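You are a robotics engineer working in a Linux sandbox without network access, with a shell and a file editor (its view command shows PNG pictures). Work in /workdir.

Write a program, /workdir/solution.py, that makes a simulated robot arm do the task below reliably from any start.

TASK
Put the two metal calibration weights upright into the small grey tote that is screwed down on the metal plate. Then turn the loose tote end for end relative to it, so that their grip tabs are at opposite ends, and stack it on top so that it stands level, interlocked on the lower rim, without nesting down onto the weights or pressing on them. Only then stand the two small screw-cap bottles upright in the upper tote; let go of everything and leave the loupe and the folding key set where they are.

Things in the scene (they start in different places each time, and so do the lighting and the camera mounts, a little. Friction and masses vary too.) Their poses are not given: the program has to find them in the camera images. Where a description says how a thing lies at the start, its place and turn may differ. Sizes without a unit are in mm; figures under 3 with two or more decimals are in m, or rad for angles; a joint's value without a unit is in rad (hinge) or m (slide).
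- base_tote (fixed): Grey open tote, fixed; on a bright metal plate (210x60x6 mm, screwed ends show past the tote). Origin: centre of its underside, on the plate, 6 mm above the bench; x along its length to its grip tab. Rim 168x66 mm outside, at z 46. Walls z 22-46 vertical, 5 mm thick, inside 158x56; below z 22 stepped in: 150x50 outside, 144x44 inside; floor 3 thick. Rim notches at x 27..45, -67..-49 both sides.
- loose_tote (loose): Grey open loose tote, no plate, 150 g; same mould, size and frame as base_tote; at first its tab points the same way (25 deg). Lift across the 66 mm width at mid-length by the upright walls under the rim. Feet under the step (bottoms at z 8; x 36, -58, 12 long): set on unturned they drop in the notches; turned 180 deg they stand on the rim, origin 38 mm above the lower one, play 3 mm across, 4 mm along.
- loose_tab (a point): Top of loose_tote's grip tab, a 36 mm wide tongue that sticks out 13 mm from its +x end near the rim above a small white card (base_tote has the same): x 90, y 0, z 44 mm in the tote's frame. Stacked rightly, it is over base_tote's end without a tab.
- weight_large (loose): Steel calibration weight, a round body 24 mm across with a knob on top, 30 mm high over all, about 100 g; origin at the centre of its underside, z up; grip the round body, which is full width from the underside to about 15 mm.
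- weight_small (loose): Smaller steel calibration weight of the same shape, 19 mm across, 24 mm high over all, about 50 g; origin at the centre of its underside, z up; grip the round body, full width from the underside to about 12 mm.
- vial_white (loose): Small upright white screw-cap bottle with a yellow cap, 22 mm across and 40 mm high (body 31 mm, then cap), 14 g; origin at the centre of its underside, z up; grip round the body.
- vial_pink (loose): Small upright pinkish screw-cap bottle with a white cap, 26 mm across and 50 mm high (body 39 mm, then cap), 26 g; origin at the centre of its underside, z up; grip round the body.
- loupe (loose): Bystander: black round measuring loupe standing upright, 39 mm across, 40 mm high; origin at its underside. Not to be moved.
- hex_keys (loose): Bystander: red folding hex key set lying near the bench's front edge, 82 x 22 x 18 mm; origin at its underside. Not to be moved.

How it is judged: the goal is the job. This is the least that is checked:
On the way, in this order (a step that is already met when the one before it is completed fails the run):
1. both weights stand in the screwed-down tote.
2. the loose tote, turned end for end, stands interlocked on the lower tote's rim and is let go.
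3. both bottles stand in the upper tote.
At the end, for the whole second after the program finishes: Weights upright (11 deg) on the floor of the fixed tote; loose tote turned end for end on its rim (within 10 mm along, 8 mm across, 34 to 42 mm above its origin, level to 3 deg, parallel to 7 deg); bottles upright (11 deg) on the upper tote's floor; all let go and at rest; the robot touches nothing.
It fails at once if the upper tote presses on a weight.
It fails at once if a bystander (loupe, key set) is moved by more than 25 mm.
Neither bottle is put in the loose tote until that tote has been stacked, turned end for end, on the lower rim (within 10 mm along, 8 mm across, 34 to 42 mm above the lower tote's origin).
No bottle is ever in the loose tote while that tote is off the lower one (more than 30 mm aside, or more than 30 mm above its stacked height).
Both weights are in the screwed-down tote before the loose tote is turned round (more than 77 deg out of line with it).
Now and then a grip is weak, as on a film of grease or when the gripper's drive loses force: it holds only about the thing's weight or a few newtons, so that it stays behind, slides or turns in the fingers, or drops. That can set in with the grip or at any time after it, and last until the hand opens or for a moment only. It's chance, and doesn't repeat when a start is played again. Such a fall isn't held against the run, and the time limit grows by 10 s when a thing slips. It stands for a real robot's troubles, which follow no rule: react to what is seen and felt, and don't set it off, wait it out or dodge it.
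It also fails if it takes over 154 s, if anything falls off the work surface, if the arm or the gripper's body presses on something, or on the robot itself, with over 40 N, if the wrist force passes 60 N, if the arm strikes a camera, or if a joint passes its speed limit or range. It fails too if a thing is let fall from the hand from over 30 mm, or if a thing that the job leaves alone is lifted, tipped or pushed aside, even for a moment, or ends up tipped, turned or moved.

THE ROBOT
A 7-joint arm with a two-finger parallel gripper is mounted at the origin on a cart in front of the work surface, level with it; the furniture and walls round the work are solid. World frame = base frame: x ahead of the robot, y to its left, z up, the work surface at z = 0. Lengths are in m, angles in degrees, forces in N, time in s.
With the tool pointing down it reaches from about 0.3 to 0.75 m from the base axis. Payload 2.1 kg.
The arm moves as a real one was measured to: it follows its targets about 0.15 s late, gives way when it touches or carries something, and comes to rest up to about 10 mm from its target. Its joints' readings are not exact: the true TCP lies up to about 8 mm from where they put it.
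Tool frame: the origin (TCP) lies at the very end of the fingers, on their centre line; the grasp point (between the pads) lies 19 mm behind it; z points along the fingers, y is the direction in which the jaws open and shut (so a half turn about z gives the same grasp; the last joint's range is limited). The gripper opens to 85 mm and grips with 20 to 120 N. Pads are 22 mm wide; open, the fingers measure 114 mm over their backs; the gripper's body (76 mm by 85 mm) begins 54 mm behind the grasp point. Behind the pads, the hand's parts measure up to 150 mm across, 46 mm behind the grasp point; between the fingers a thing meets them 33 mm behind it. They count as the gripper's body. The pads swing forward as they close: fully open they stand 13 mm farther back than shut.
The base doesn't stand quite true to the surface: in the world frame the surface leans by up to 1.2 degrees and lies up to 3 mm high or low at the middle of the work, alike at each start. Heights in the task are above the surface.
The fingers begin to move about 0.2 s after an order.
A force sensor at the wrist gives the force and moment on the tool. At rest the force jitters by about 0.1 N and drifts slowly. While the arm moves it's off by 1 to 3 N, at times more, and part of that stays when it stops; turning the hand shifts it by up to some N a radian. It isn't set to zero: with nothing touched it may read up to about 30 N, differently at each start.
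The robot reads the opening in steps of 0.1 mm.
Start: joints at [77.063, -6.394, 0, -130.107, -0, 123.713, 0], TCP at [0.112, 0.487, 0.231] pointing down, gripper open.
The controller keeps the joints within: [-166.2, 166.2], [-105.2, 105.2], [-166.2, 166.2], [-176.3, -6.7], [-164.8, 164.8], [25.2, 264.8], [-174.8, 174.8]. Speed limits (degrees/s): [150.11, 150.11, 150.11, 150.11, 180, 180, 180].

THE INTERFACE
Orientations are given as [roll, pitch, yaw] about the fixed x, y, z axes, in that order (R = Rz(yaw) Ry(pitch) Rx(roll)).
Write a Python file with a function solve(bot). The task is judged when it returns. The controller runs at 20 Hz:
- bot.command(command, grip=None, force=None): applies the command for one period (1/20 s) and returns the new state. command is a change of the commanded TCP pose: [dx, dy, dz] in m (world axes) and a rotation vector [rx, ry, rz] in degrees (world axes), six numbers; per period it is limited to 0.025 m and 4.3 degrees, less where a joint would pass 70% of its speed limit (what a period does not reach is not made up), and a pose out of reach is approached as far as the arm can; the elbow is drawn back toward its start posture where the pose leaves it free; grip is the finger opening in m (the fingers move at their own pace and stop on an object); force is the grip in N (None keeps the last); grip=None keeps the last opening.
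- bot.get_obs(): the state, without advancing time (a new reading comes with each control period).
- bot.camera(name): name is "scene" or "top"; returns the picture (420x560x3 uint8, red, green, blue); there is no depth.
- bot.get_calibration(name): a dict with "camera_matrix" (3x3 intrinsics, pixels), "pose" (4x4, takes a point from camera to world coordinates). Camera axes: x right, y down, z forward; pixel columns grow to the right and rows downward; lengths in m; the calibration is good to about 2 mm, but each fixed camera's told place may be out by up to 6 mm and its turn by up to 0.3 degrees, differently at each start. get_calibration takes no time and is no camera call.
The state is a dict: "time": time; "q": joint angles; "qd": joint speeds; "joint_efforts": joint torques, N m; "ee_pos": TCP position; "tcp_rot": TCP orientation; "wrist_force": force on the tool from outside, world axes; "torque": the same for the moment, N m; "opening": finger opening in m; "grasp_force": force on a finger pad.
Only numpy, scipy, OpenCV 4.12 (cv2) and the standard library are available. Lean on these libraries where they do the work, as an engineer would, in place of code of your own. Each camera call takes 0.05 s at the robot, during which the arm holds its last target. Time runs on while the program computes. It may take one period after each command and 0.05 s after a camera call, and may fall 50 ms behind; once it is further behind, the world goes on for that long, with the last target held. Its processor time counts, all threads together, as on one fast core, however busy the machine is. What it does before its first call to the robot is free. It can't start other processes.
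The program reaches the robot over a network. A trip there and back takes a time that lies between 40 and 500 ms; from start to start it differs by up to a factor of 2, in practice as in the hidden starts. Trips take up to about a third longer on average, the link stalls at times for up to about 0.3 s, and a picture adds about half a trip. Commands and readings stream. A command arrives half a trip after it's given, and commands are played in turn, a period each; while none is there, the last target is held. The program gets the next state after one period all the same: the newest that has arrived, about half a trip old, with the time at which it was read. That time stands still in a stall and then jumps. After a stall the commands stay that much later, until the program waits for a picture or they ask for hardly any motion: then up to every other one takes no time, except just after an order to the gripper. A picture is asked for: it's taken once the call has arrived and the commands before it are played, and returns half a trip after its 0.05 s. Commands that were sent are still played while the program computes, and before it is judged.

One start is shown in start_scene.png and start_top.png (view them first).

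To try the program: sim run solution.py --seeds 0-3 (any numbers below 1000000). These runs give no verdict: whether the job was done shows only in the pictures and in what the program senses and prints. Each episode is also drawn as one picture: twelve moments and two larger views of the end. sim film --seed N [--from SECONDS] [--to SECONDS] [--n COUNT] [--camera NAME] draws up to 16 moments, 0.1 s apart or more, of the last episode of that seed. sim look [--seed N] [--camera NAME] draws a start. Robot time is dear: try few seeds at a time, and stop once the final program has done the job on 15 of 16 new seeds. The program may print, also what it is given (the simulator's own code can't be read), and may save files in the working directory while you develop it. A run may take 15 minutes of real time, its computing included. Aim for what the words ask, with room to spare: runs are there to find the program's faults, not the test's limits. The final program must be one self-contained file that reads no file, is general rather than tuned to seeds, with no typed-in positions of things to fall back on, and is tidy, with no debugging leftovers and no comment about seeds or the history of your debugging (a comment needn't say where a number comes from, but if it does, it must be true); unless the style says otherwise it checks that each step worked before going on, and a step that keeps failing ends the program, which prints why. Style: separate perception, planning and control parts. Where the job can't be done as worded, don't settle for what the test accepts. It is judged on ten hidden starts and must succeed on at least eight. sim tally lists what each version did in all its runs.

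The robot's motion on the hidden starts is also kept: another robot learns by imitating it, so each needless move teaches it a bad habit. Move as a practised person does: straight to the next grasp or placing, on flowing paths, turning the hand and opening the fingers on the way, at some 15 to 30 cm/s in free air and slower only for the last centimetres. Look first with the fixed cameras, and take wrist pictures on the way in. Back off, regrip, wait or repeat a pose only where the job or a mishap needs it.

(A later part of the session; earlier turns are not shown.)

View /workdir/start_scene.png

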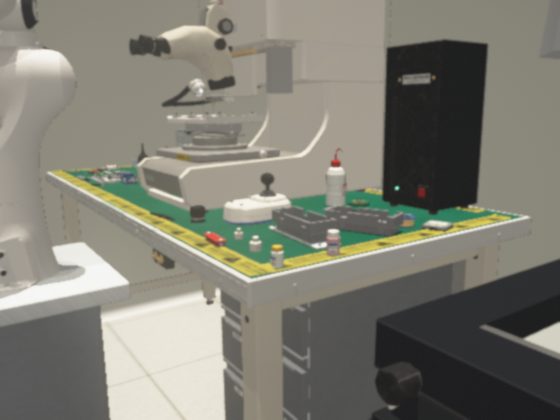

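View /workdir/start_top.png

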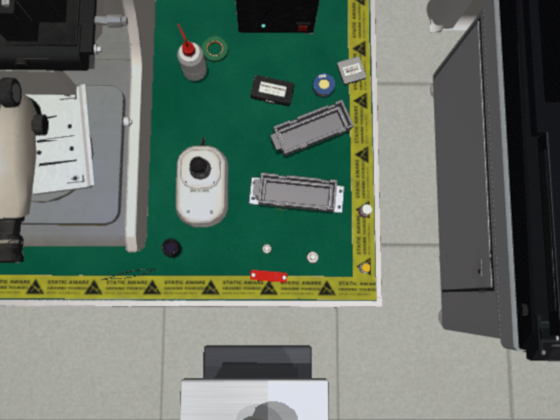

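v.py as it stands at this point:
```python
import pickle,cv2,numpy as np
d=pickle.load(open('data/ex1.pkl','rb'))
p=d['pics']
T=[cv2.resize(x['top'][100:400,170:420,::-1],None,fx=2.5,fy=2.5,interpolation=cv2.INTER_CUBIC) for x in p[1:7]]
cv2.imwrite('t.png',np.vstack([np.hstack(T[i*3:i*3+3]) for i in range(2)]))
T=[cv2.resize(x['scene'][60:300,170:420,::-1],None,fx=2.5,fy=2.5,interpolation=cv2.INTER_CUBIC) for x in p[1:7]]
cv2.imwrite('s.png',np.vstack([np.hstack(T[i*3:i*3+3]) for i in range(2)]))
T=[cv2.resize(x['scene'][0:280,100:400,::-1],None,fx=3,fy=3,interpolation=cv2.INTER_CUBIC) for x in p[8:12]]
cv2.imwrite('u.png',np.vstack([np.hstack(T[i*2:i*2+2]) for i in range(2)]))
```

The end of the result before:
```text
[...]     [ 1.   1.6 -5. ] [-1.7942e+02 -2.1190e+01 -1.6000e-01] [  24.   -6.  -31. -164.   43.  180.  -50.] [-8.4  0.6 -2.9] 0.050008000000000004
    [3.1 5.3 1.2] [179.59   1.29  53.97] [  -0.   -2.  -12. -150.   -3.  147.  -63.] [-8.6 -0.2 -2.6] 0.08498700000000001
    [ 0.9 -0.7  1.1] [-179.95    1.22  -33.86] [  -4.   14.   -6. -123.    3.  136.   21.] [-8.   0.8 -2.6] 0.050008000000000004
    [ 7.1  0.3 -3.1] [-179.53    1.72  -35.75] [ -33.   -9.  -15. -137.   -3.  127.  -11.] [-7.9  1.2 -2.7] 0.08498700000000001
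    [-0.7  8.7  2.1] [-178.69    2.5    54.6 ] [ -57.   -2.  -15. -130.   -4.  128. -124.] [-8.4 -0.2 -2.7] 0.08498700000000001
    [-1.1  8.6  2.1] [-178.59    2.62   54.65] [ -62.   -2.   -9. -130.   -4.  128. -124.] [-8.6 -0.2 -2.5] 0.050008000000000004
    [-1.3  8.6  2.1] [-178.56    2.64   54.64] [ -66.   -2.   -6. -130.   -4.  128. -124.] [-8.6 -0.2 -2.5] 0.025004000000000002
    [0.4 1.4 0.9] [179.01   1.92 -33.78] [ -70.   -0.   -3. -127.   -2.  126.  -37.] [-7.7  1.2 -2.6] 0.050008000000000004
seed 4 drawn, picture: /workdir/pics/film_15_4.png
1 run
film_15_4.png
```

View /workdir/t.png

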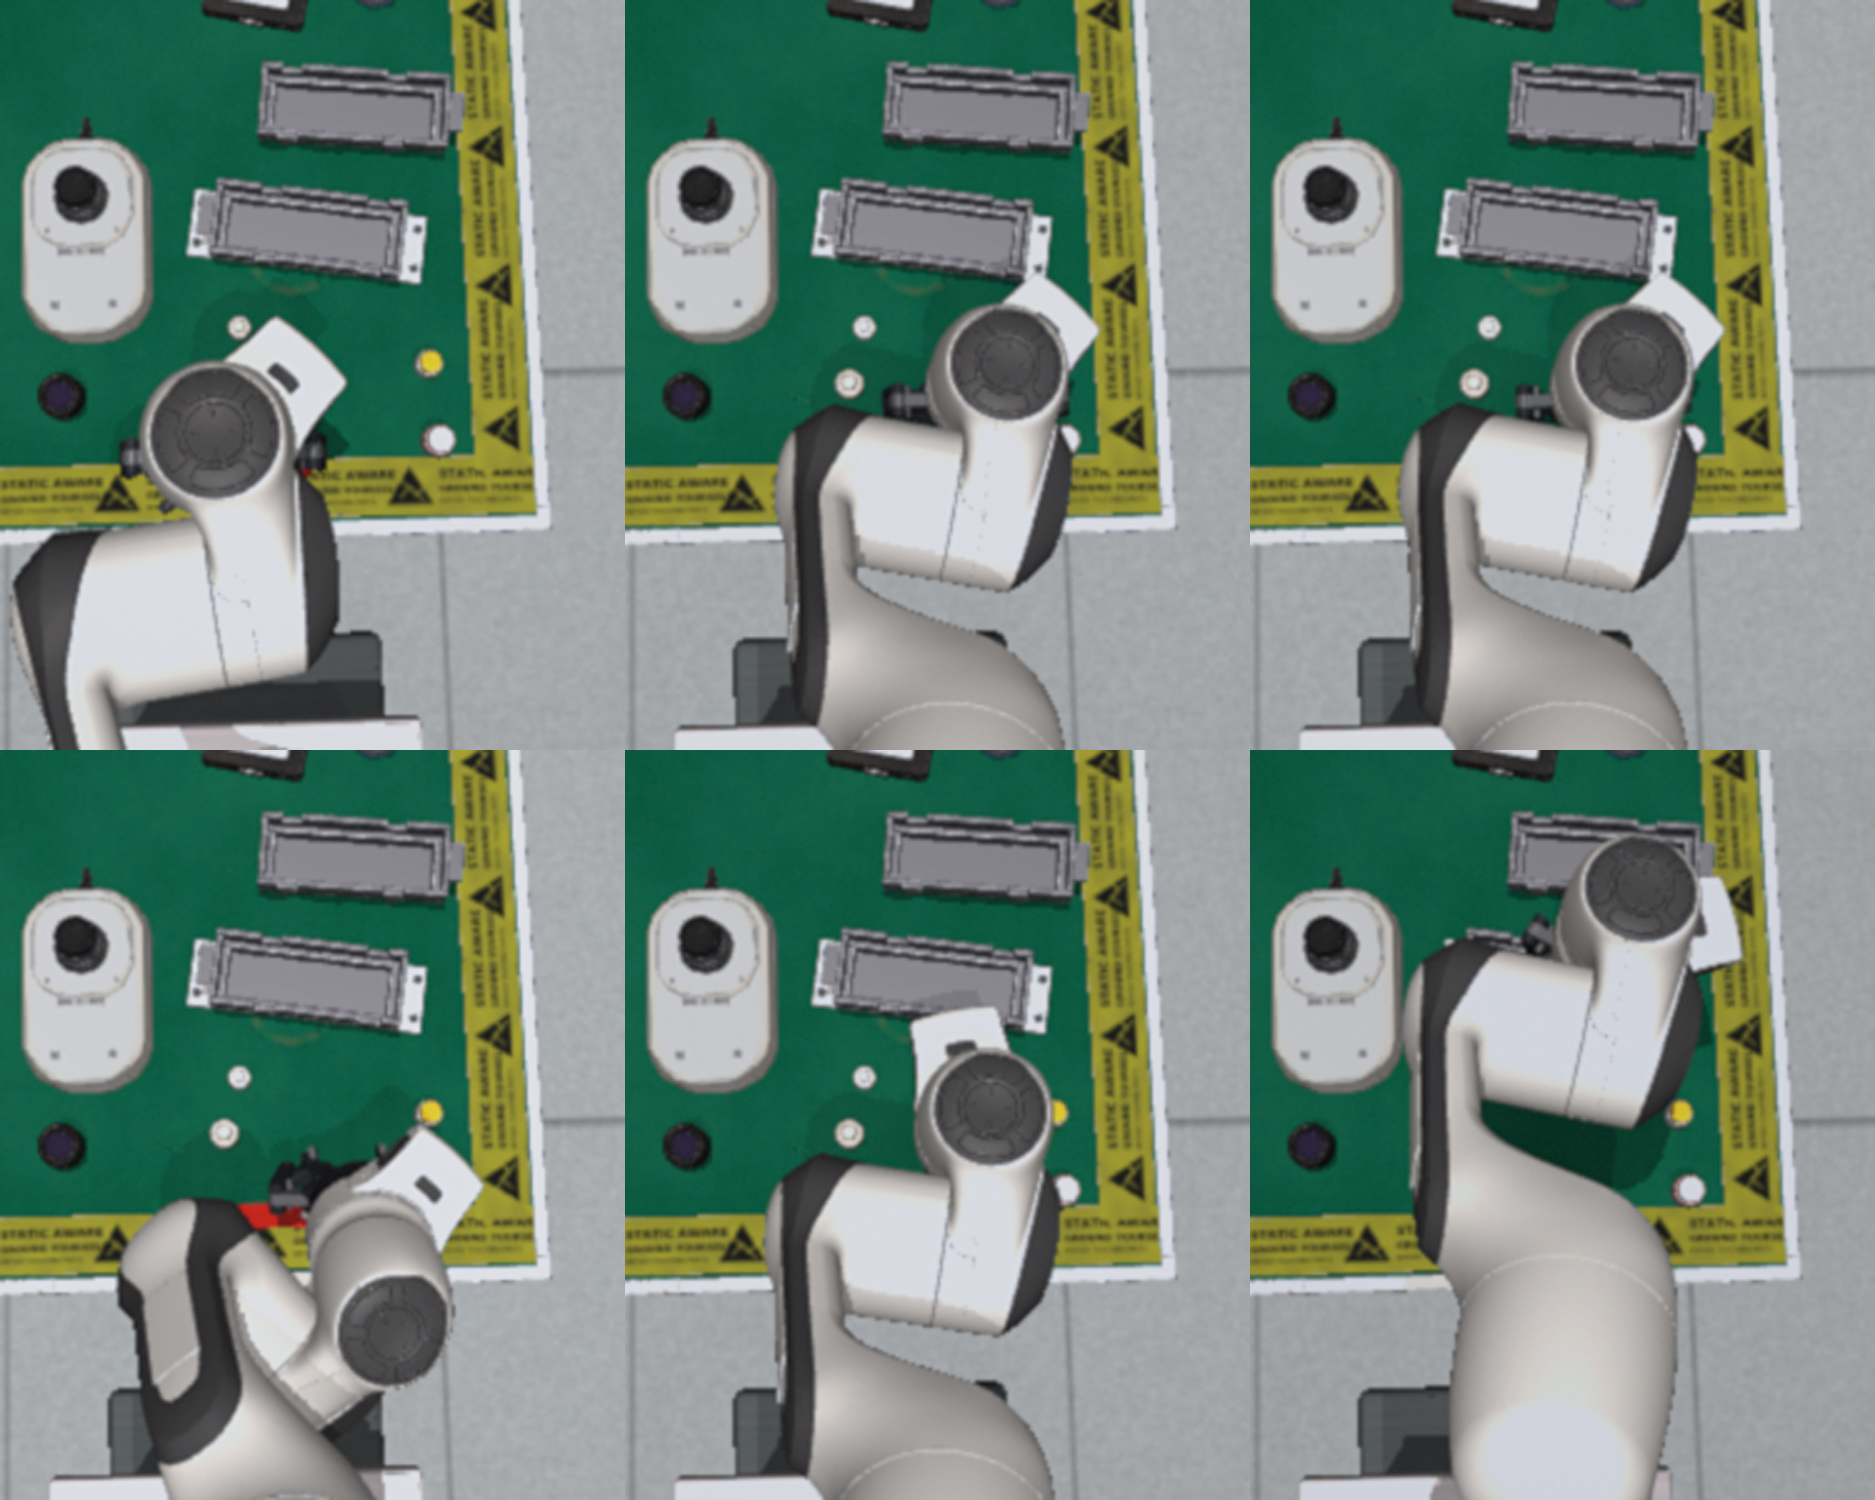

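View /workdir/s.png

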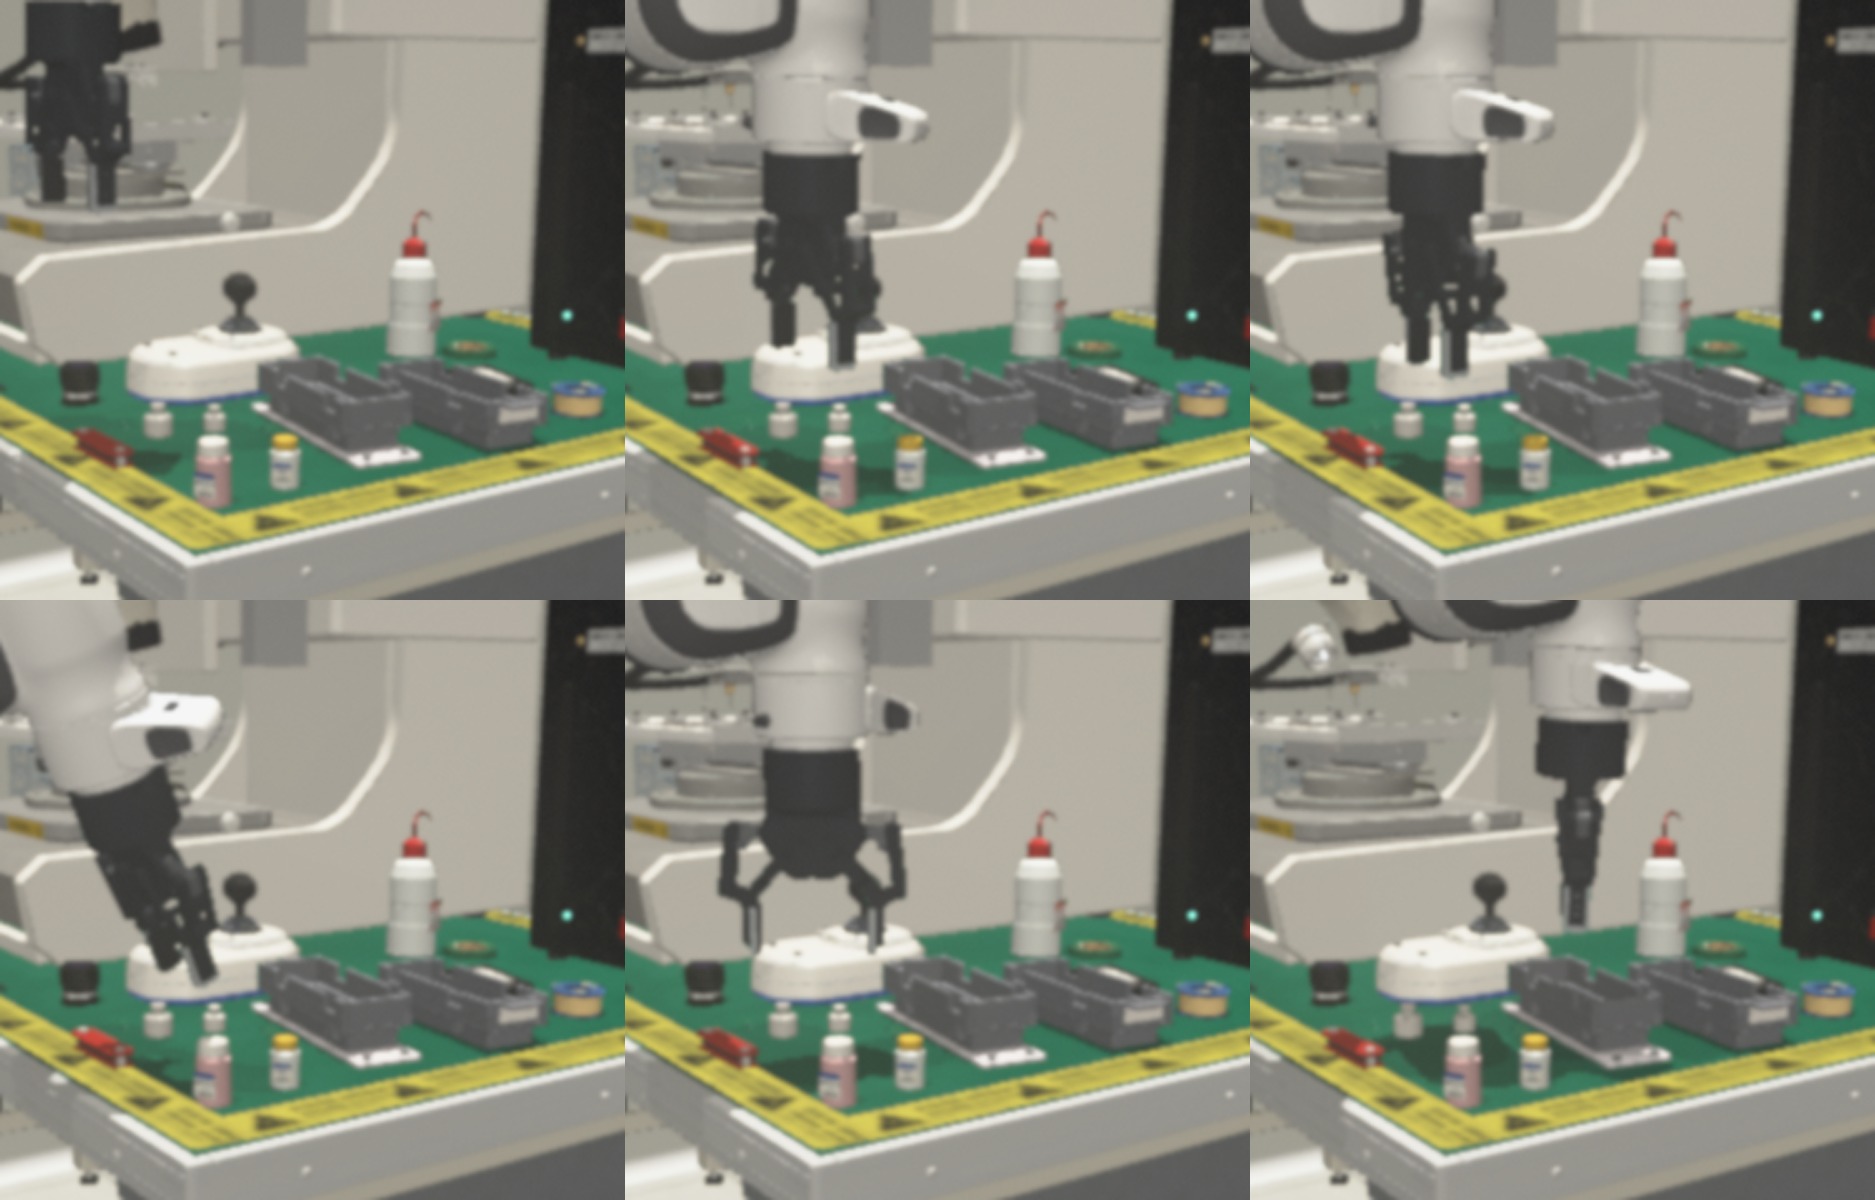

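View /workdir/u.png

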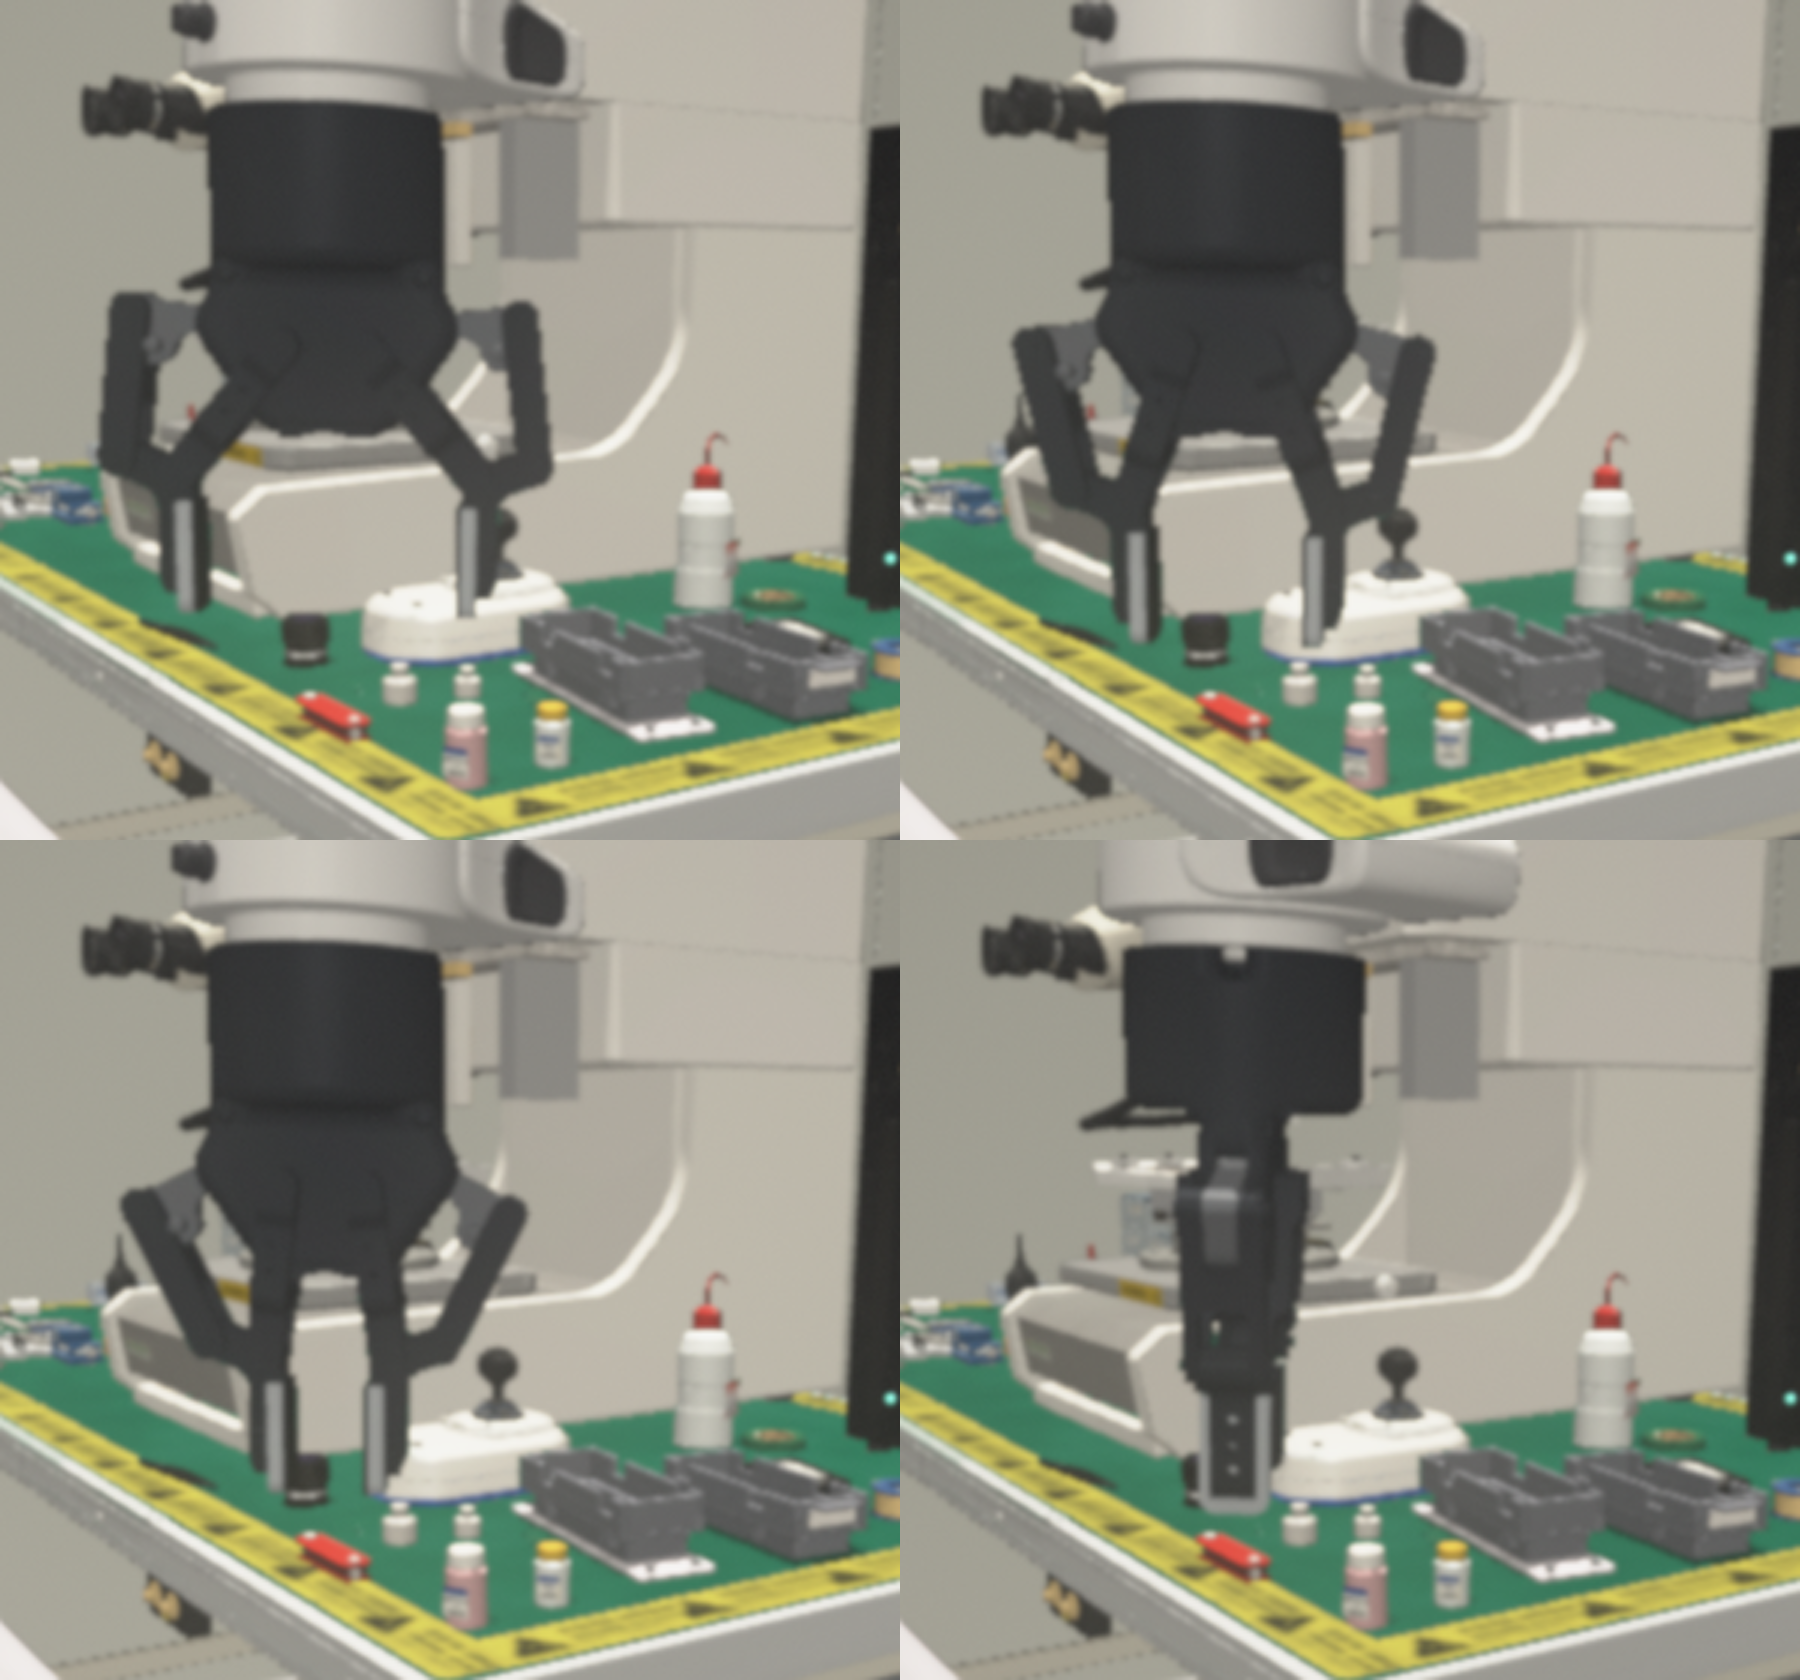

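```bash
cd /workdir; python3 -c "import matplotlib; print(matplotlib.__version__)"; cat > kin.py <<'E'
import numpy as np
from scipy.spatial.transform import Rotation as Ro
DH=[(0,.333,0),(0,0,-90),(0,.316,90),(.0825,0,90),(-.0825,.384,-90),(0,0,90),(.088,0,90)]
def fk(q):
    T=np.eye(4);out=[]
    for (a,d,al),t in zip(DH,np.radians(q)):
        al=np.radians(al);ca,sa,c,s=np.cos(al),np.sin(al),np.cos(t),np.sin(t)
        T=T@np.array([[c,-s,0,a],[s*ca,c*ca,-sa,-d*sa],[s*sa,c*sa,ca,d*ca],[0,0,0,1]]);out.append(T)
    return out
E
cat > v.py <<'E'
import pickle,cv2,numpy as np
from kin import *
np.set_printoptions(precision=2,suppress=True,linewidth=200)
d=pickle.load(open('data/ex1.pkl','rb'))
for x in d['pics']:
    o=x['obs'];T=fk(o['q'])[-1]
    print(T[:3,:3].T@(o['ee_pos']-T[:3,3])*1000,Ro.from_matrix(T[:3,:3].T@Ro.from_euler('xyz',o['tcp_rot'],degrees=True).as_matrix()).as_rotvec(degrees=True))
for P,r,o in d['log'][:135:1]:
    e=(Ro.from_euler('xyz',o['tcp_rot'],degrees=True)*Ro.from_rotvec(r).inv()).as_rotvec(degrees=True)
    print('%.2f'%o['time'],P*1000,(o['ee_pos']-P)*1000,e,o['wrist_force'],o['torque'],round(o['opening'],4))
E
python3 v.py
```

View /workdir/pics/film_15_4.png

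```text
[  0.   -0.  280.4] [ 0. -0. -0.]
[ -0.   -0.  280.4] [ 0.  0. -0.]
[  0.   -0.  280.4] [0. 0. 0.]
[  0.   -0.  280.4] [ 0.  0. -0.]
[ -0.   -0.  280.4] [ 0. -0.  0.]
[  0.   -0.  280.4] [0. 0. 0.]
[ -0.   -0.  280.4] [ 0. -0.  0.]
[  0.   -0.  280.4] [ 0.  0. -0.]
[  0.    0.  280.4] [-0.  0.  0.]
[  0.    0.  280.4] [-0.  0.  0.]
[  0.    0.  280.4] [-0.  0. -0.]
[  0.   -0.  280.4] [0. 0. 0.]
0.35 [112.09 486.51 231.21] [-0.23  0.46  0.05] [ 0.   -0.    0.07] [-8.57 -0.65 -2.58] [-0.    0.27 -0.1 ] 0.0854
0.41 [112.81 485.2  231.13] [-0.95  1.77  0.14] [ 0.   -0.    0.27] [-8.48 -0.61 -2.59] [ 0.    0.27 -0.1 ] 0.0854
0.46 [113.99 483.05 230.99] [-2.14  3.87  0.23] [-0.   -0.    0.61] [-8.56 -0.71 -2.74] [ 0.02  0.27 -0.1 ] 0.0854
0.50 [115.62 480.1  230.8 ] [-3.78  6.84  0.43] [-0.    0.    1.08] [-8.5  -0.65 -2.56] [ 0.    0.27 -0.09] 0.0854
0.55 [117.67 476.37 230.56] [-5.81 10.57  0.66] [-0.   -0.    1.67] [-8.58 -0.61 -2.61] [ 0.01  0.28 -0.11] 0.0854
0.61 [120.13 471.9  230.27] [-8.1  14.79  0.76] [-0.03  0.01  2.35] [-8.68 -0.62 -2.32] [ 0.03  0.29 -0.1 ] 0.0854
0.66 [122.98 466.73 229.94] [-10.36  19.26   0.49] [-0.1   0.04  3.09] [-8.98 -0.52 -2.26] [ 0.04  0.3  -0.09] 0.0854
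0.71 [126.21 460.87 229.57] [-12.31  23.81  -0.15] [-0.22  0.09  3.83] [-9.28 -0.02 -2.54] [ 0.06  0.31 -0.09] 0.0854
0.75 [129.79 454.37 229.15] [-14.21  28.61  -0.85] [-0.35  0.15  4.62] [-9.43  0.28 -2.62] [ 0.07  0.3  -0.1 ] 0.0854
0.80 [133.71 447.25 228.69] [-15.47  32.82  -1.81] [-0.53  0.23  5.33] [-8.4  -0.02 -1.88] [ 0.08  0.3  -0.1 ] 0.0854
0.84 [137.95 439.55 228.2 ] [-17.09  37.32  -2.41] [-0.68  0.31  6.08] [-8.38  0.4  -2.75] [ 0.07  0.28 -0.1 ] 0.0854
0.89 [142.49 431.29 227.67] [-18.09  40.97  -2.86] [-0.81  0.41  6.67] [-8.01  0.64 -2.85] [ 0.09  0.27 -0.09] 0.0854
0.95 [147.33 422.52 227.11] [-18.48  43.24  -3.04] [-0.94  0.52  7.06] [-8.34  0.06 -3.79] [ 0.09  0.27 -0.1 ] 0.0854
1.01 [152.43 413.26 226.51] [-18.9   44.94  -2.81] [-1.02  0.65  7.37] [-8.67  0.12 -3.29] [ 0.09  0.26 -0.1 ] 0.0854
1.06 [157.78 403.54 225.89] [-20.14  47.37  -2.34] [-1.06  0.77  7.8 ] [-8.38  0.74 -1.99] [ 0.09  0.25 -0.1 ] 0.0854
1.10 [163.37 393.39 225.24] [-22.13  50.92  -1.78] [-1.07  0.88  8.41] [-8.15  0.37 -1.82] [ 0.08  0.27 -0.12] 0.0854
1.16 [169.17 382.85 224.56] [-22.79  51.48  -1.35] [-1.08  1.06  8.56] [-9.2   0.83 -1.63] [ 0.09  0.25 -0.1 ] 0.0854
1.21 [175.18 371.94 223.86] [-24.02  53.2   -0.94] [-1.09  1.2   8.9 ] [-9.03 -0.47 -2.71] [ 0.09  0.26 -0.11] 0.0854
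1.26 [181.37 360.71 223.14] [-24.99  54.72  -0.62] [-1.1   1.3   9.21] [-8.87  0.03 -3.23] [ 0.08  0.25 -0.11] 0.0854
1.27 [187.72 349.17 222.4 ] [-29.55  62.9   -0.06] [-1.09  1.34 10.54] [-8.62  0.13 -2.58] [ 0.09  0.25 -0.12] 0.0854
1.35 [194.22 337.37 221.64] [-27.43  59.08  -0.19] [-1.13  1.43 10.06] [-8.05  0.02 -3.05] [ 0.08  0.24 -0.11] 0.0854
1.40 [200.85 325.33 220.87] [-27.98  60.25  -0.1 ] [-1.13  1.48 10.32] [-8.01 -0.3  -3.87] [ 0.08  0.23 -0.1 ] 0.0854
1.44 [207.59 313.08 220.09] [-29.76  63.49   0.17] [-1.1   1.52 10.92] [-5.97 -1.07 -3.76] [-0.02  0.13 -0.11] 0.0854
1.50 [214.43 300.66 219.29] [-31.62  65.58   0.79] [-0.96  1.6  11.48] [-7.26 -1.14 -4.24] [-0.01  0.16 -0.1 ] 0.0854
1.56 [221.35 288.1  218.48] [-34.8   69.48   1.57] [-0.82  1.6  12.02] [-8.73 -0.62 -2.84] [ 0.09  0.27 -0.1 ] 0.0854
1.60 [228.32 275.43 217.67] [-38.48  75.41   1.99] [-0.79  1.56 12.85] [-9.72  0.28 -2.21] [ 0.14  0.29 -0.11] 0.0854
1.66 [235.35 262.68 216.85] [-39.2   77.02   1.71] [-0.83  1.5  12.99] [-10.13   0.9   -2.02] [ 0.14  0.3  -0.1 ] 0.0854
1.71 [242.39 249.88 216.03] [-39.36  78.71   1.29] [-0.85  1.48 13.23] [-9.67  0.41 -2.91] [ 0.13  0.27 -0.1 ] 0.0854
1.76 [249.45 237.07 215.21] [-38.62  79.32   0.82] [-0.84  1.49 13.36] [-7.72 -0.31 -3.63] [ 0.11  0.25 -0.1 ] 0.0854
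1.80 [256.5  224.27 214.39] [-38.88  81.51   0.69] [-0.77  1.5  13.76] [-7.95 -0.11 -2.94] [ 0.09  0.22 -0.1 ] 0.0854
1.86 [263.52 211.52 213.57] [-36.48  79.12   0.41] [-0.62  1.5  13.44] [-6.98  0.61 -2.21] [ 0.07  0.19 -0.1 ] 0.0854
1.90 [270.5  198.85 212.76] [-36.96  80.99   0.58] [-0.47  1.48 13.77] [-7.49  0.37 -2.25] [ 0.08  0.2  -0.11] 0.0854
1.95 [277.41 186.29 211.95] [-36.43  80.66   0.75] [-0.29  1.42 13.75] [-8.84 -0.14 -1.59] [ 0.07  0.19 -0.1 ] 0.0854
2.00 [284.25 173.87 211.15] [-36.15  80.24   0.93] [-0.13  1.34 13.71] [-8.47 -0.44 -1.54] [ 0.06  0.2  -0.11] 0.0854
2.06 [291.   161.63 210.37] [-34.89  77.51   1.07] [ 0.03  1.24 13.31] [-7.67  0.37 -1.43] [ 0.05  0.21 -0.1 ] 0.0854
2.10 [297.63 149.59 209.6 ] [-35.87  78.87   1.4 ] [ 0.14  1.16 13.54] [-9.04 -0.37 -1.97] [ 0.05  0.22 -0.1 ] 0.0854
2.14 [304.13 137.78 208.84] [-36.76  80.     1.67] [ 0.23  1.08 13.75] [-9.08  1.91 -2.35] [ 0.05  0.22 -0.09] 0.0854
2.20 [310.48 126.25 208.1 ] [-35.24  76.62   1.78] [ 0.35  0.96 13.24] [-8.53  0.11 -2.1 ] [ 0.06  0.21 -0.09] 0.0854
2.26 [316.67 115.01 207.38] [-33.65  72.95   1.82] [ 0.44  0.87 12.7 ] [-8.58 -0.38 -3.13] [ 0.05  0.22 -0.09] 0.0854
2.30 [322.67 104.11 206.68] [-34.2   73.24   2.03] [ 0.48  0.81 12.77] [-8.39  0.8  -2.94] [ 0.05  0.2  -0.09] 0.0854
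2.36 [328.47  93.57 206.  ] [-32.58  69.1    2.07] [ 0.51  0.77 12.13] [-8.18 -0.82 -2.98] [ 0.05  0.2  -0.09] 0.0854
2.40 [334.06  83.42 205.35] [-33.03  68.9    2.3 ] [ 0.53  0.75 12.09] [-8.15 -0.08 -3.88] [ 0.06  0.2  -0.09] 0.0854
2.45 [339.42  73.7  204.73] [-32.53  66.4    2.38] [ 0.52  0.76 11.68] [-7.93  0.12 -2.11] [ 0.06  0.17 -0.08] 0.0854
2.49 [344.52  64.43 204.13] [-33.29  65.66   2.49] [ 0.53  0.78 11.56] [-8.45 -0.55 -2.3 ] [ 0.04  0.18 -0.08] 0.0854
2.56 [349.35  55.66 203.57] [-32.09  58.87   2.32] [ 0.56  0.83 10.49] [-8.48 -0.33 -2.98] [ 0.03  0.18 -0.08] 0.0854
2.61 [353.89  47.41 203.04] [-32.63  55.96   2.51] [ 0.62  0.84 10.01] [-8.56 -0.38 -2.3 ] [ 0.04  0.2  -0.08] 0.0854
2.65 [358.14  39.7  202.55] [-33.69  54.74   3.01] [0.69 0.82 9.78] [-8.53 -0.11 -1.76] [ 0.03  0.21 -0.09] 0.0854
2.71 [362.06  32.59 202.09] [-33.06  50.03   3.85] [0.79 0.76 8.95] [-8.33 -0.04 -3.29] [ 0.03  0.22 -0.08] 0.0854
2.75 [365.64  26.08 201.67] [-33.17  48.6    4.57] [0.87 0.68 8.62] [-9.02  0.15 -2.1 ] [ 0.02  0.21 -0.07] 0.0854
2.80 [368.86  20.23 201.3 ] [-32.    45.54   5.25] [0.96 0.55 7.98] [-9.55 -0.16 -2.6 ] [ 0.02  0.21 -0.08] 0.0854
2.86 [371.71  15.05 200.97] [-29.7   40.97   5.56] [1.03 0.42 7.05] [-8.39 -0.24 -3.13] [ 0.03  0.2  -0.07] 0.0854
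2.90 [374.17  10.58 200.68] [-28.5   38.92   5.65] [1.05 0.34 6.58] [-8.35  0.9  -1.54] [ 0.03  0.2  -0.06] 0.0854
2.95 [376.22   6.86 200.44] [-26.34  35.17   5.37] [1.01 0.29 5.87] [-8.58  1.78 -2.19] [ 0.02  0.2  -0.06] 0.0854
2.99 [377.85   3.9  200.25] [-24.59  32.17   4.97] [0.93 0.27 5.34] [-8.15  1.14 -2.68] [ 0.03  0.2  -0.07] 0.0854
3.05 [379.03   1.76 200.11] [-21.31  26.58   4.23] [0.77 0.27 4.41] [-8.45  0.11 -3.64] [ 0.03  0.18 -0.07] 0.0854
3.10 [379.76   0.44 200.03] [-18.52  21.81   3.55] [0.6  0.28 3.66] [-8.79  0.37 -2.77] [ 0.03  0.18 -0.07] 0.0854
3.16 [380.   0. 200.] [-15.12  15.89   2.76] [0.38 0.31 2.76] [-8.05  0.18 -2.  ] [ 0.05  0.17 -0.07] 0.0854
3.20 [380.   0. 200.] [-12.83  11.85   2.22] [0.23 0.35 2.15] [-7.35  0.32 -2.6 ] [ 0.03  0.18 -0.07] 0.0854
3.26 [380.   0. 200.] [-10.12   6.99   1.52] [0.03 0.4  1.45] [-7.79  0.23 -3.  ] [ 0.05  0.17 -0.07] 0.0854
3.31 [380.   0. 200.] [-8.27  3.57  1.  ] [-0.11  0.44  0.95] [-7.73  0.05 -2.15] [ 0.05  0.17 -0.06] 0.0854
3.35 [380.   0. 200.] [-7.06  1.31  0.62] [-0.2   0.48  0.63] [-7.57  0.73 -2.36] [ 0.05  0.17 -0.08] 0.0854
3.40 [380.   0. 200.] [-6.1  -0.65  0.22] [-0.31  0.53  0.36] [-7.65  0.38 -2.63] [ 0.05  0.17 -0.07] 0.0854
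3.46 [380.   0. 200.] [-5.55 -1.63 -0.05] [-0.39  0.58  0.15] [-7.76  0.19 -2.84] [ 0.05  0.17 -0.07] 0.0854
3.50 [380.   0. 200.] [-5.41 -1.64 -0.09] [-0.43  0.61  0.07] [-8.13  0.64 -2.69] [ 0.07  0.17 -0.06] 0.0854
3.56 [380.   0. 200.] [-5.41 -1.15  0.  ] [-0.47  0.62 -0.  ] [-8.26  0.78 -2.64] [ 0.1   0.19 -0.06] 0.0854
3.60 [380.   0. 200.] [-5.45 -0.76  0.15] [-0.49  0.62 -0.05] [-8.09  1.12 -2.6 ] [ 0.1   0.19 -0.07] 0.0854
3.66 [380.   0. 200.] [-5.43 -0.32  0.48] [-0.53  0.59 -0.11] [-8.34  1.08 -2.9 ] [ 0.1   0.19 -0.07] 0.0854
3.70 [380.   0. 200.] [-5.43 -0.15  0.68] [-0.55  0.58 -0.16] [-8.33  0.98 -2.64] [ 0.11  0.18 -0.06] 0.0854
3.75 [380.   0. 200.] [-5.47 -0.17  0.86] [-0.56  0.58 -0.19] [-8.28  0.89 -2.53] [ 0.11  0.18 -0.07] 0.0854
3.80 [380.   0. 200.] [-5.49 -0.25  1.  ] [-0.57  0.58 -0.22] [-8.38  0.82 -2.6 ] [ 0.1   0.19 -0.07] 0.0854
3.86 [380.   0. 200.] [-5.56 -0.47  1.09] [-0.56  0.59 -0.25] [-8.35  0.79 -2.57] [ 0.1   0.18 -0.05] 0.0854
4.43 [380.45  -1.12 198.76] [-6.07  0.13  2.02] [-0.66  0.67 -0.28] [-8.3   0.72 -2.58] [ 0.1   0.19 -0.07] 0.0854
4.49 [381.72  -4.3  195.27] [-7.32  3.29  5.53] [-0.66  0.67 -0.28] [-8.29  0.85 -2.66] [ 0.1   0.18 -0.07] 0.0854
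4.54 [383.69  -9.23 189.85] [-9.31  8.2  10.91] [-0.66  0.67 -0.29] [-8.36  0.79 -2.66] [ 0.11  0.19 -0.07] 0.0854
4.59 [386.25 -15.62 182.81] [-11.8   14.52  17.92] [-0.66  0.66 -0.28] [-8.36  1.09 -2.61] [ 0.12  0.19 -0.06] 0.0854
4.63 [389.28 -23.19 174.49] [-14.63  21.69  26.05] [-0.65  0.65 -0.28] [-8.28  1.38 -2.24] [ 0.16  0.2  -0.06] 0.0854
4.69 [392.66 -31.64 165.2 ] [-17.14  28.43  34.34] [-0.66  0.58 -0.27] [-8.3   1.43 -1.83] [ 0.17  0.22 -0.08] 0.0854
4.74 [396.27 -40.67 155.26] [-19.44  34.42  42.01] [-0.71  0.5  -0.26] [-8.17  1.48 -1.23] [ 0.17  0.21 -0.07] 0.0854
4.78 [400. -50. 145.] [-21.78  40.02  48.97] [-0.75  0.44 -0.27] [-8.61  1.18 -0.12] [ 0.19  0.2  -0.06] 0.0854
4.83 [403.73 -59.33 134.74] [-23.54  43.38  53.36] [-0.78  0.38 -0.29] [-7.88  2.18 -0.2 ] [ 0.2   0.21 -0.07] 0.0854
4.88 [407.34 -68.36 124.8 ] [-24.89  44.93  55.5 ] [-0.77  0.35 -0.33] [-8.21  2.04 -1.09] [ 0.16  0.21 -0.06] 0.0854
4.94 [410.72 -76.81 115.51] [-25.19  43.26  53.93] [-0.69  0.35 -0.4 ] [-9.21  1.34 -2.37] [ 0.14  0.22 -0.07] 0.0854
4.99 [413.75 -84.38 107.19] [-25.35  41.48  51.86] [-0.59  0.37 -0.48] [-8.1   0.67 -2.32] [ 0.1   0.17 -0.07] 0.0854
5.03 [416.31 -90.77 100.15] [-25.58  40.03  49.65] [-0.48  0.37 -0.54] [-8.63  1.02 -2.91] [ 0.08  0.19 -0.07] 0.0854
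5.09 [418.28 -95.7   94.73] [-24.44  34.24  42.06] [-0.35  0.4  -0.61] [-8.41  1.84 -3.07] [ 0.06  0.21 -0.06] 0.0854
5.13 [419.55 -98.88  91.24] [-23.34  30.11  36.72] [-0.28  0.43 -0.64] [-8.17  1.44 -3.06] [ 0.06  0.2  -0.07] 0.0854
5.19 [ 420. -100.   90.] [-20.18  21.74  26.65] [-0.23  0.49 -0.68] [-9.03  0.19 -3.78] [ 0.04  0.2  -0.07] 0.0854
5.24 [ 420. -100.   90.] [-17.    14.64  18.21] [-0.24  0.57 -0.68] [-7.37  0.14 -4.27] [ 0.02  0.18 -0.07] 0.0854
5.28 [ 420. -100.   90.] [-14.4    9.75  12.19] [-0.28  0.65 -0.66] [-8.23  0.31 -3.2 ] [ 0.03  0.18 -0.06] 0.0854
5.33 [ 420. -100.   90.] [-11.56   5.11   6.18] [-0.34  0.77 -0.62] [-8.09 -0.5  -3.42] [ 0.03  0.16 -0.07] 0.0854
5.39 [ 420. -100.   90.] [-8.86  1.45  1.07] [-0.42  0.93 -0.55] [-8.53 -0.11 -3.44] [ 0.03  0.15 -0.06] 0.0854
5.42 [ 420. -100.   90.] [-7.73  0.12 -0.86] [-0.47  1.02 -0.51] [-8.29 -0.02 -3.82] [ 0.04  0.16 -0.05] 0.0854
5.49 [ 420. -100.   90.] [-5.96 -0.9  -2.64] [-0.53  1.14 -0.43] [-7.9   0.26 -3.53] [ 0.06  0.18 -0.06] 0.0854
5.53 [ 420. -100.   90.] [-5.13 -0.74 -2.67] [-0.54  1.12 -0.38] [-8.01  0.51 -3.38] [ 0.08  0.15 -0.06] 0.0854
5.59 [ 420. -100.   90.] [-4.07 -0.2  -2.08] [-0.56  1.03 -0.31] [-7.85  0.99 -2.72] [ 0.1   0.15 -0.06] 0.0854
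5.63 [ 420. -100.   90.] [-3.55  0.12 -1.8 ] [-0.57  0.99 -0.27] [-8.02  0.94 -2.65] [ 0.11  0.16 -0.07] 0.0854
5.68 [ 420. -100.   90.] [-3.31  0.33 -1.65] [-0.57  0.97 -0.24] [-8.2   0.87 -2.62] [ 0.1   0.16 -0.06] 0.0854
5.73 [ 420. -100.   90.] [-3.28  0.33 -1.61] [-0.58  0.96 -0.25] [-8.43  0.76 -2.76] [ 0.12  0.2  -0.07] 0.0854
5.78 [ 420. -100.   90.] [-3.29  0.2  -1.59] [-0.58  0.96 -0.26] [-8.41  0.76 -2.55] [ 0.09  0.18 -0.05] 0.0854
5.83 [ 420. -100.   90.] [-3.32  0.05 -1.57] [-0.58  0.96 -0.26] [-8.37  0.62 -2.54] [ 0.1   0.18 -0.06] 0.0854
5.88 [ 420. -100.   90.] [-3.34 -0.06 -1.55] [-0.58  0.96 -0.26] [-8.52  0.64 -2.78] [ 0.09  0.17 -0.07] 0.0854
6.29 [ 420. -100.   90.] [-3.27 -0.21 -1.38] [-0.58  0.93 -0.27] [-8.46  0.73 -2.66] [ 0.1   0.17 -0.08] 0.0854
6.35 [ 420. -100.   90.] [-3.28 -0.25 -1.38] [-0.59  0.93 -0.27] [-8.51  0.67 -2.69] [ 0.1   0.17 -0.06] 0.0854
6.40 [ 420. -100.   90.] [-3.31 -0.29 -1.39] [-0.59  0.94 -0.28] [-8.42  0.66 -2.55] [ 0.11  0.18 -0.07] 0.0854
6.46 [ 420. -100.   90.] [-3.27 -0.26 -1.36] [-0.59  0.93 -0.27] [-8.53  0.65 -2.68] [ 0.1   0.17 -0.06] 0.0854
6.50 [ 420. -100.   90.] [-3.25 -0.22 -1.35] [-0.59  0.93 -0.27] [-8.44  0.79 -2.71] [ 0.1   0.18 -0.07] 0.0854
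6.56 [ 420. -100.   90.] [-3.23 -0.18 -1.34] [-0.58  0.93 -0.27] [-8.34  0.73 -2.7 ] [ 0.09  0.17 -0.07] 0.083
6.60 [ 420. -100.   90.] [-3.22 -0.12 -1.32] [-0.58  0.92 -0.27] [-8.44  0.78 -2.65] [ 0.09  0.19 -0.05] 0.0777
6.65 [ 420. -100.   90.] [-3.22 -0.1  -1.32] [-0.58  0.93 -0.27] [-8.42  0.69 -2.6 ] [ 0.1   0.19 -0.06] 0.0709
6.71 [ 420. -100.   90.] [-3.2  -0.07 -1.3 ] [-0.58  0.92 -0.27] [-8.47  0.63 -2.61] [ 0.09  0.18 -0.06] 0.0626
6.76 [ 420. -100.   90.] [-3.17 -0.09 -1.27] [-0.58  0.92 -0.27] [-8.39  0.74 -2.68] [ 0.1   0.18 -0.06] 0.0553
6.80 [ 420. -100.   90.] [-3.22 -0.07 -1.29] [-0.57  0.92 -0.27] [-8.43  0.76 -2.71] [ 0.1   0.19 -0.06] 0.0505
6.86 [ 420. -100.   90.] [-3.18 -0.15 -1.23] [-0.57  0.91 -0.27] [-8.41  0.65 -2.67] [ 0.1   0.18 -0.07] 0.05
6.89 [ 420. -100.   90.] [-3.19 -0.13 -1.23] [-0.57  0.91 -0.27] [-8.34  0.7  -2.52] [ 0.09  0.17 -0.06] 0.05
6.96 [ 420. -100.   90.] [-3.16 -0.12 -1.2 ] [-0.57  0.91 -0.27] [-8.34  0.63 -2.53] [ 0.09  0.17 -0.06] 0.05
6.99 [ 420. -100.   90.] [-3.17 -0.12 -1.2 ] [-0.57  0.91 -0.27] [-8.32  0.65 -2.65] [ 0.08  0.19 -0.06] 0.05
7.05 [ 420. -100.   90.] [-3.15 -0.13 -1.18] [-0.57  0.91 -0.27] [-8.37  0.72 -2.55] [ 0.11  0.18 -0.06] 0.05
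7.10 [ 420. -100.   90.] [-3.16 -0.1  -1.18] [-0.57  0.91 -0.27] [-8.38  0.58 -2.56] [ 0.09  0.17 -0.06] 0.05
7.15 [ 420. -100.   90.] [-3.12 -0.14 -1.12] [-0.57  0.9  -0.27] [-8.33  0.59 -2.58] [ 0.09  0.19 -0.06] 0.05
7.21 [ 420. -100.   90.] [-3.08 -0.12 -1.1 ] [-0.57  0.9  -0.27] [-8.36  0.58 -2.61] [ 0.09  0.18 -0.07] 0.05
7.25 [ 420. -100.   90.] [-3.09 -0.14 -1.08] [-0.57  0.89 -0.27] [-8.35  0.66 -2.57] [ 0.1   0.18 -0.06] 0.05
7.30 [ 420. -100.   90.] [-3.11 -0.13 -1.1 ] [-0.57  0.9  -0.27] [-8.22  0.64 -2.57] [ 0.1   0.2  -0.06] 0.05
7.35 [ 420. -100.   90.] [-3.08 -0.14 -1.07] [-0.57  0.89 -0.27] [-8.34  0.65 -2.57] [ 0.1   0.17 -0.06] 0.05
7.40 [ 420. -100.   90.] [-3.08 -0.1  -1.06] [-0.57  0.89 -0.26] [-8.28  0.66 -2.57] [ 0.09  0.19 -0.07] 0.05
7.46 [ 420. -100.   90.] [-3.09 -0.14 -1.05] [-0.57  0.89 -0.27] [-8.32  0.74 -2.59] [ 0.1   0.19 -0.06] 0.05
7.50 [ 420. -100.   90.] [-3.08 -0.13 -1.05] [-0.57  0.89 -0.27] [-8.36  0.69 -2.64] [ 0.09  0.18 -0.06] 0.05
7.55 [ 420. -100.   90.] [-3.05 -0.11 -1.01] [-0.57  0.89 -0.27] [-8.33  0.67 -2.59] [ 0.1   0.19 -0.05] 0.05
7.61 [ 420. -100.   90.] [-3.06 -0.14 -1.01] [-0.57  0.89 -0.27] [-8.37  0.74 -2.59] [ 0.1   0.19 -0.06] 0.05
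8.01 [ 420. -100.   90.] [-3.05 -0.22 -0.95] [-0.57  1.25 -0.27] [-8.36  0.73 -2.64] [ 0.09  0.17 -0.06] 0.05
8.07 [ 420. -100.   90.] [-3.08 -0.23 -0.97] [-0.57  2.27 -0.28] [-8.33  0.67 -2.71] [ 0.1   0.18 -0.07] 0.05
8.11 [ 420. -100.   90.] [-3.08 -0.25 -0.97] [-0.56  3.83 -0.29] [-8.32  0.74 -2.62] [ 0.1   0.18 -0.06] 0.05
8.17 [ 420. -100.   90.] [-3.03 -0.23 -0.93] [-0.55  5.83 -0.3 ] [-8.35  0.66 -2.68] [ 0.1   0.17 -0.06] 0.05
8.22 [ 420. -100.   90.] [-2.82 -0.22 -0.94] [-0.52  8.1  -0.31] [-8.27  0.82 -2.61] [ 0.11  0.2  -0.07] 0.05
8.26 [ 420. -100.   90.] [-1.89 -0.35 -1.01] [-0.5  10.34 -0.31] [-7.65  1.11 -2.  ] [ 0.11  0.19 -0.06] 0.05
8.31 [ 420. -100.   90.] [-0.26 -0.65 -1.76] [-0.46 12.23 -0.32] [-7.03  1.12 -1.78] [ 0.1   0.16 -0.06] 0.05
Traceback (most recent call last):
  File "<string>", line 1, in <module>
    import matplotlib; print(matplotlib.__version__)
    ^^^^^^^^^^^^^^^^^
ModuleNotFoundError: No module named 'matplotlib'
```

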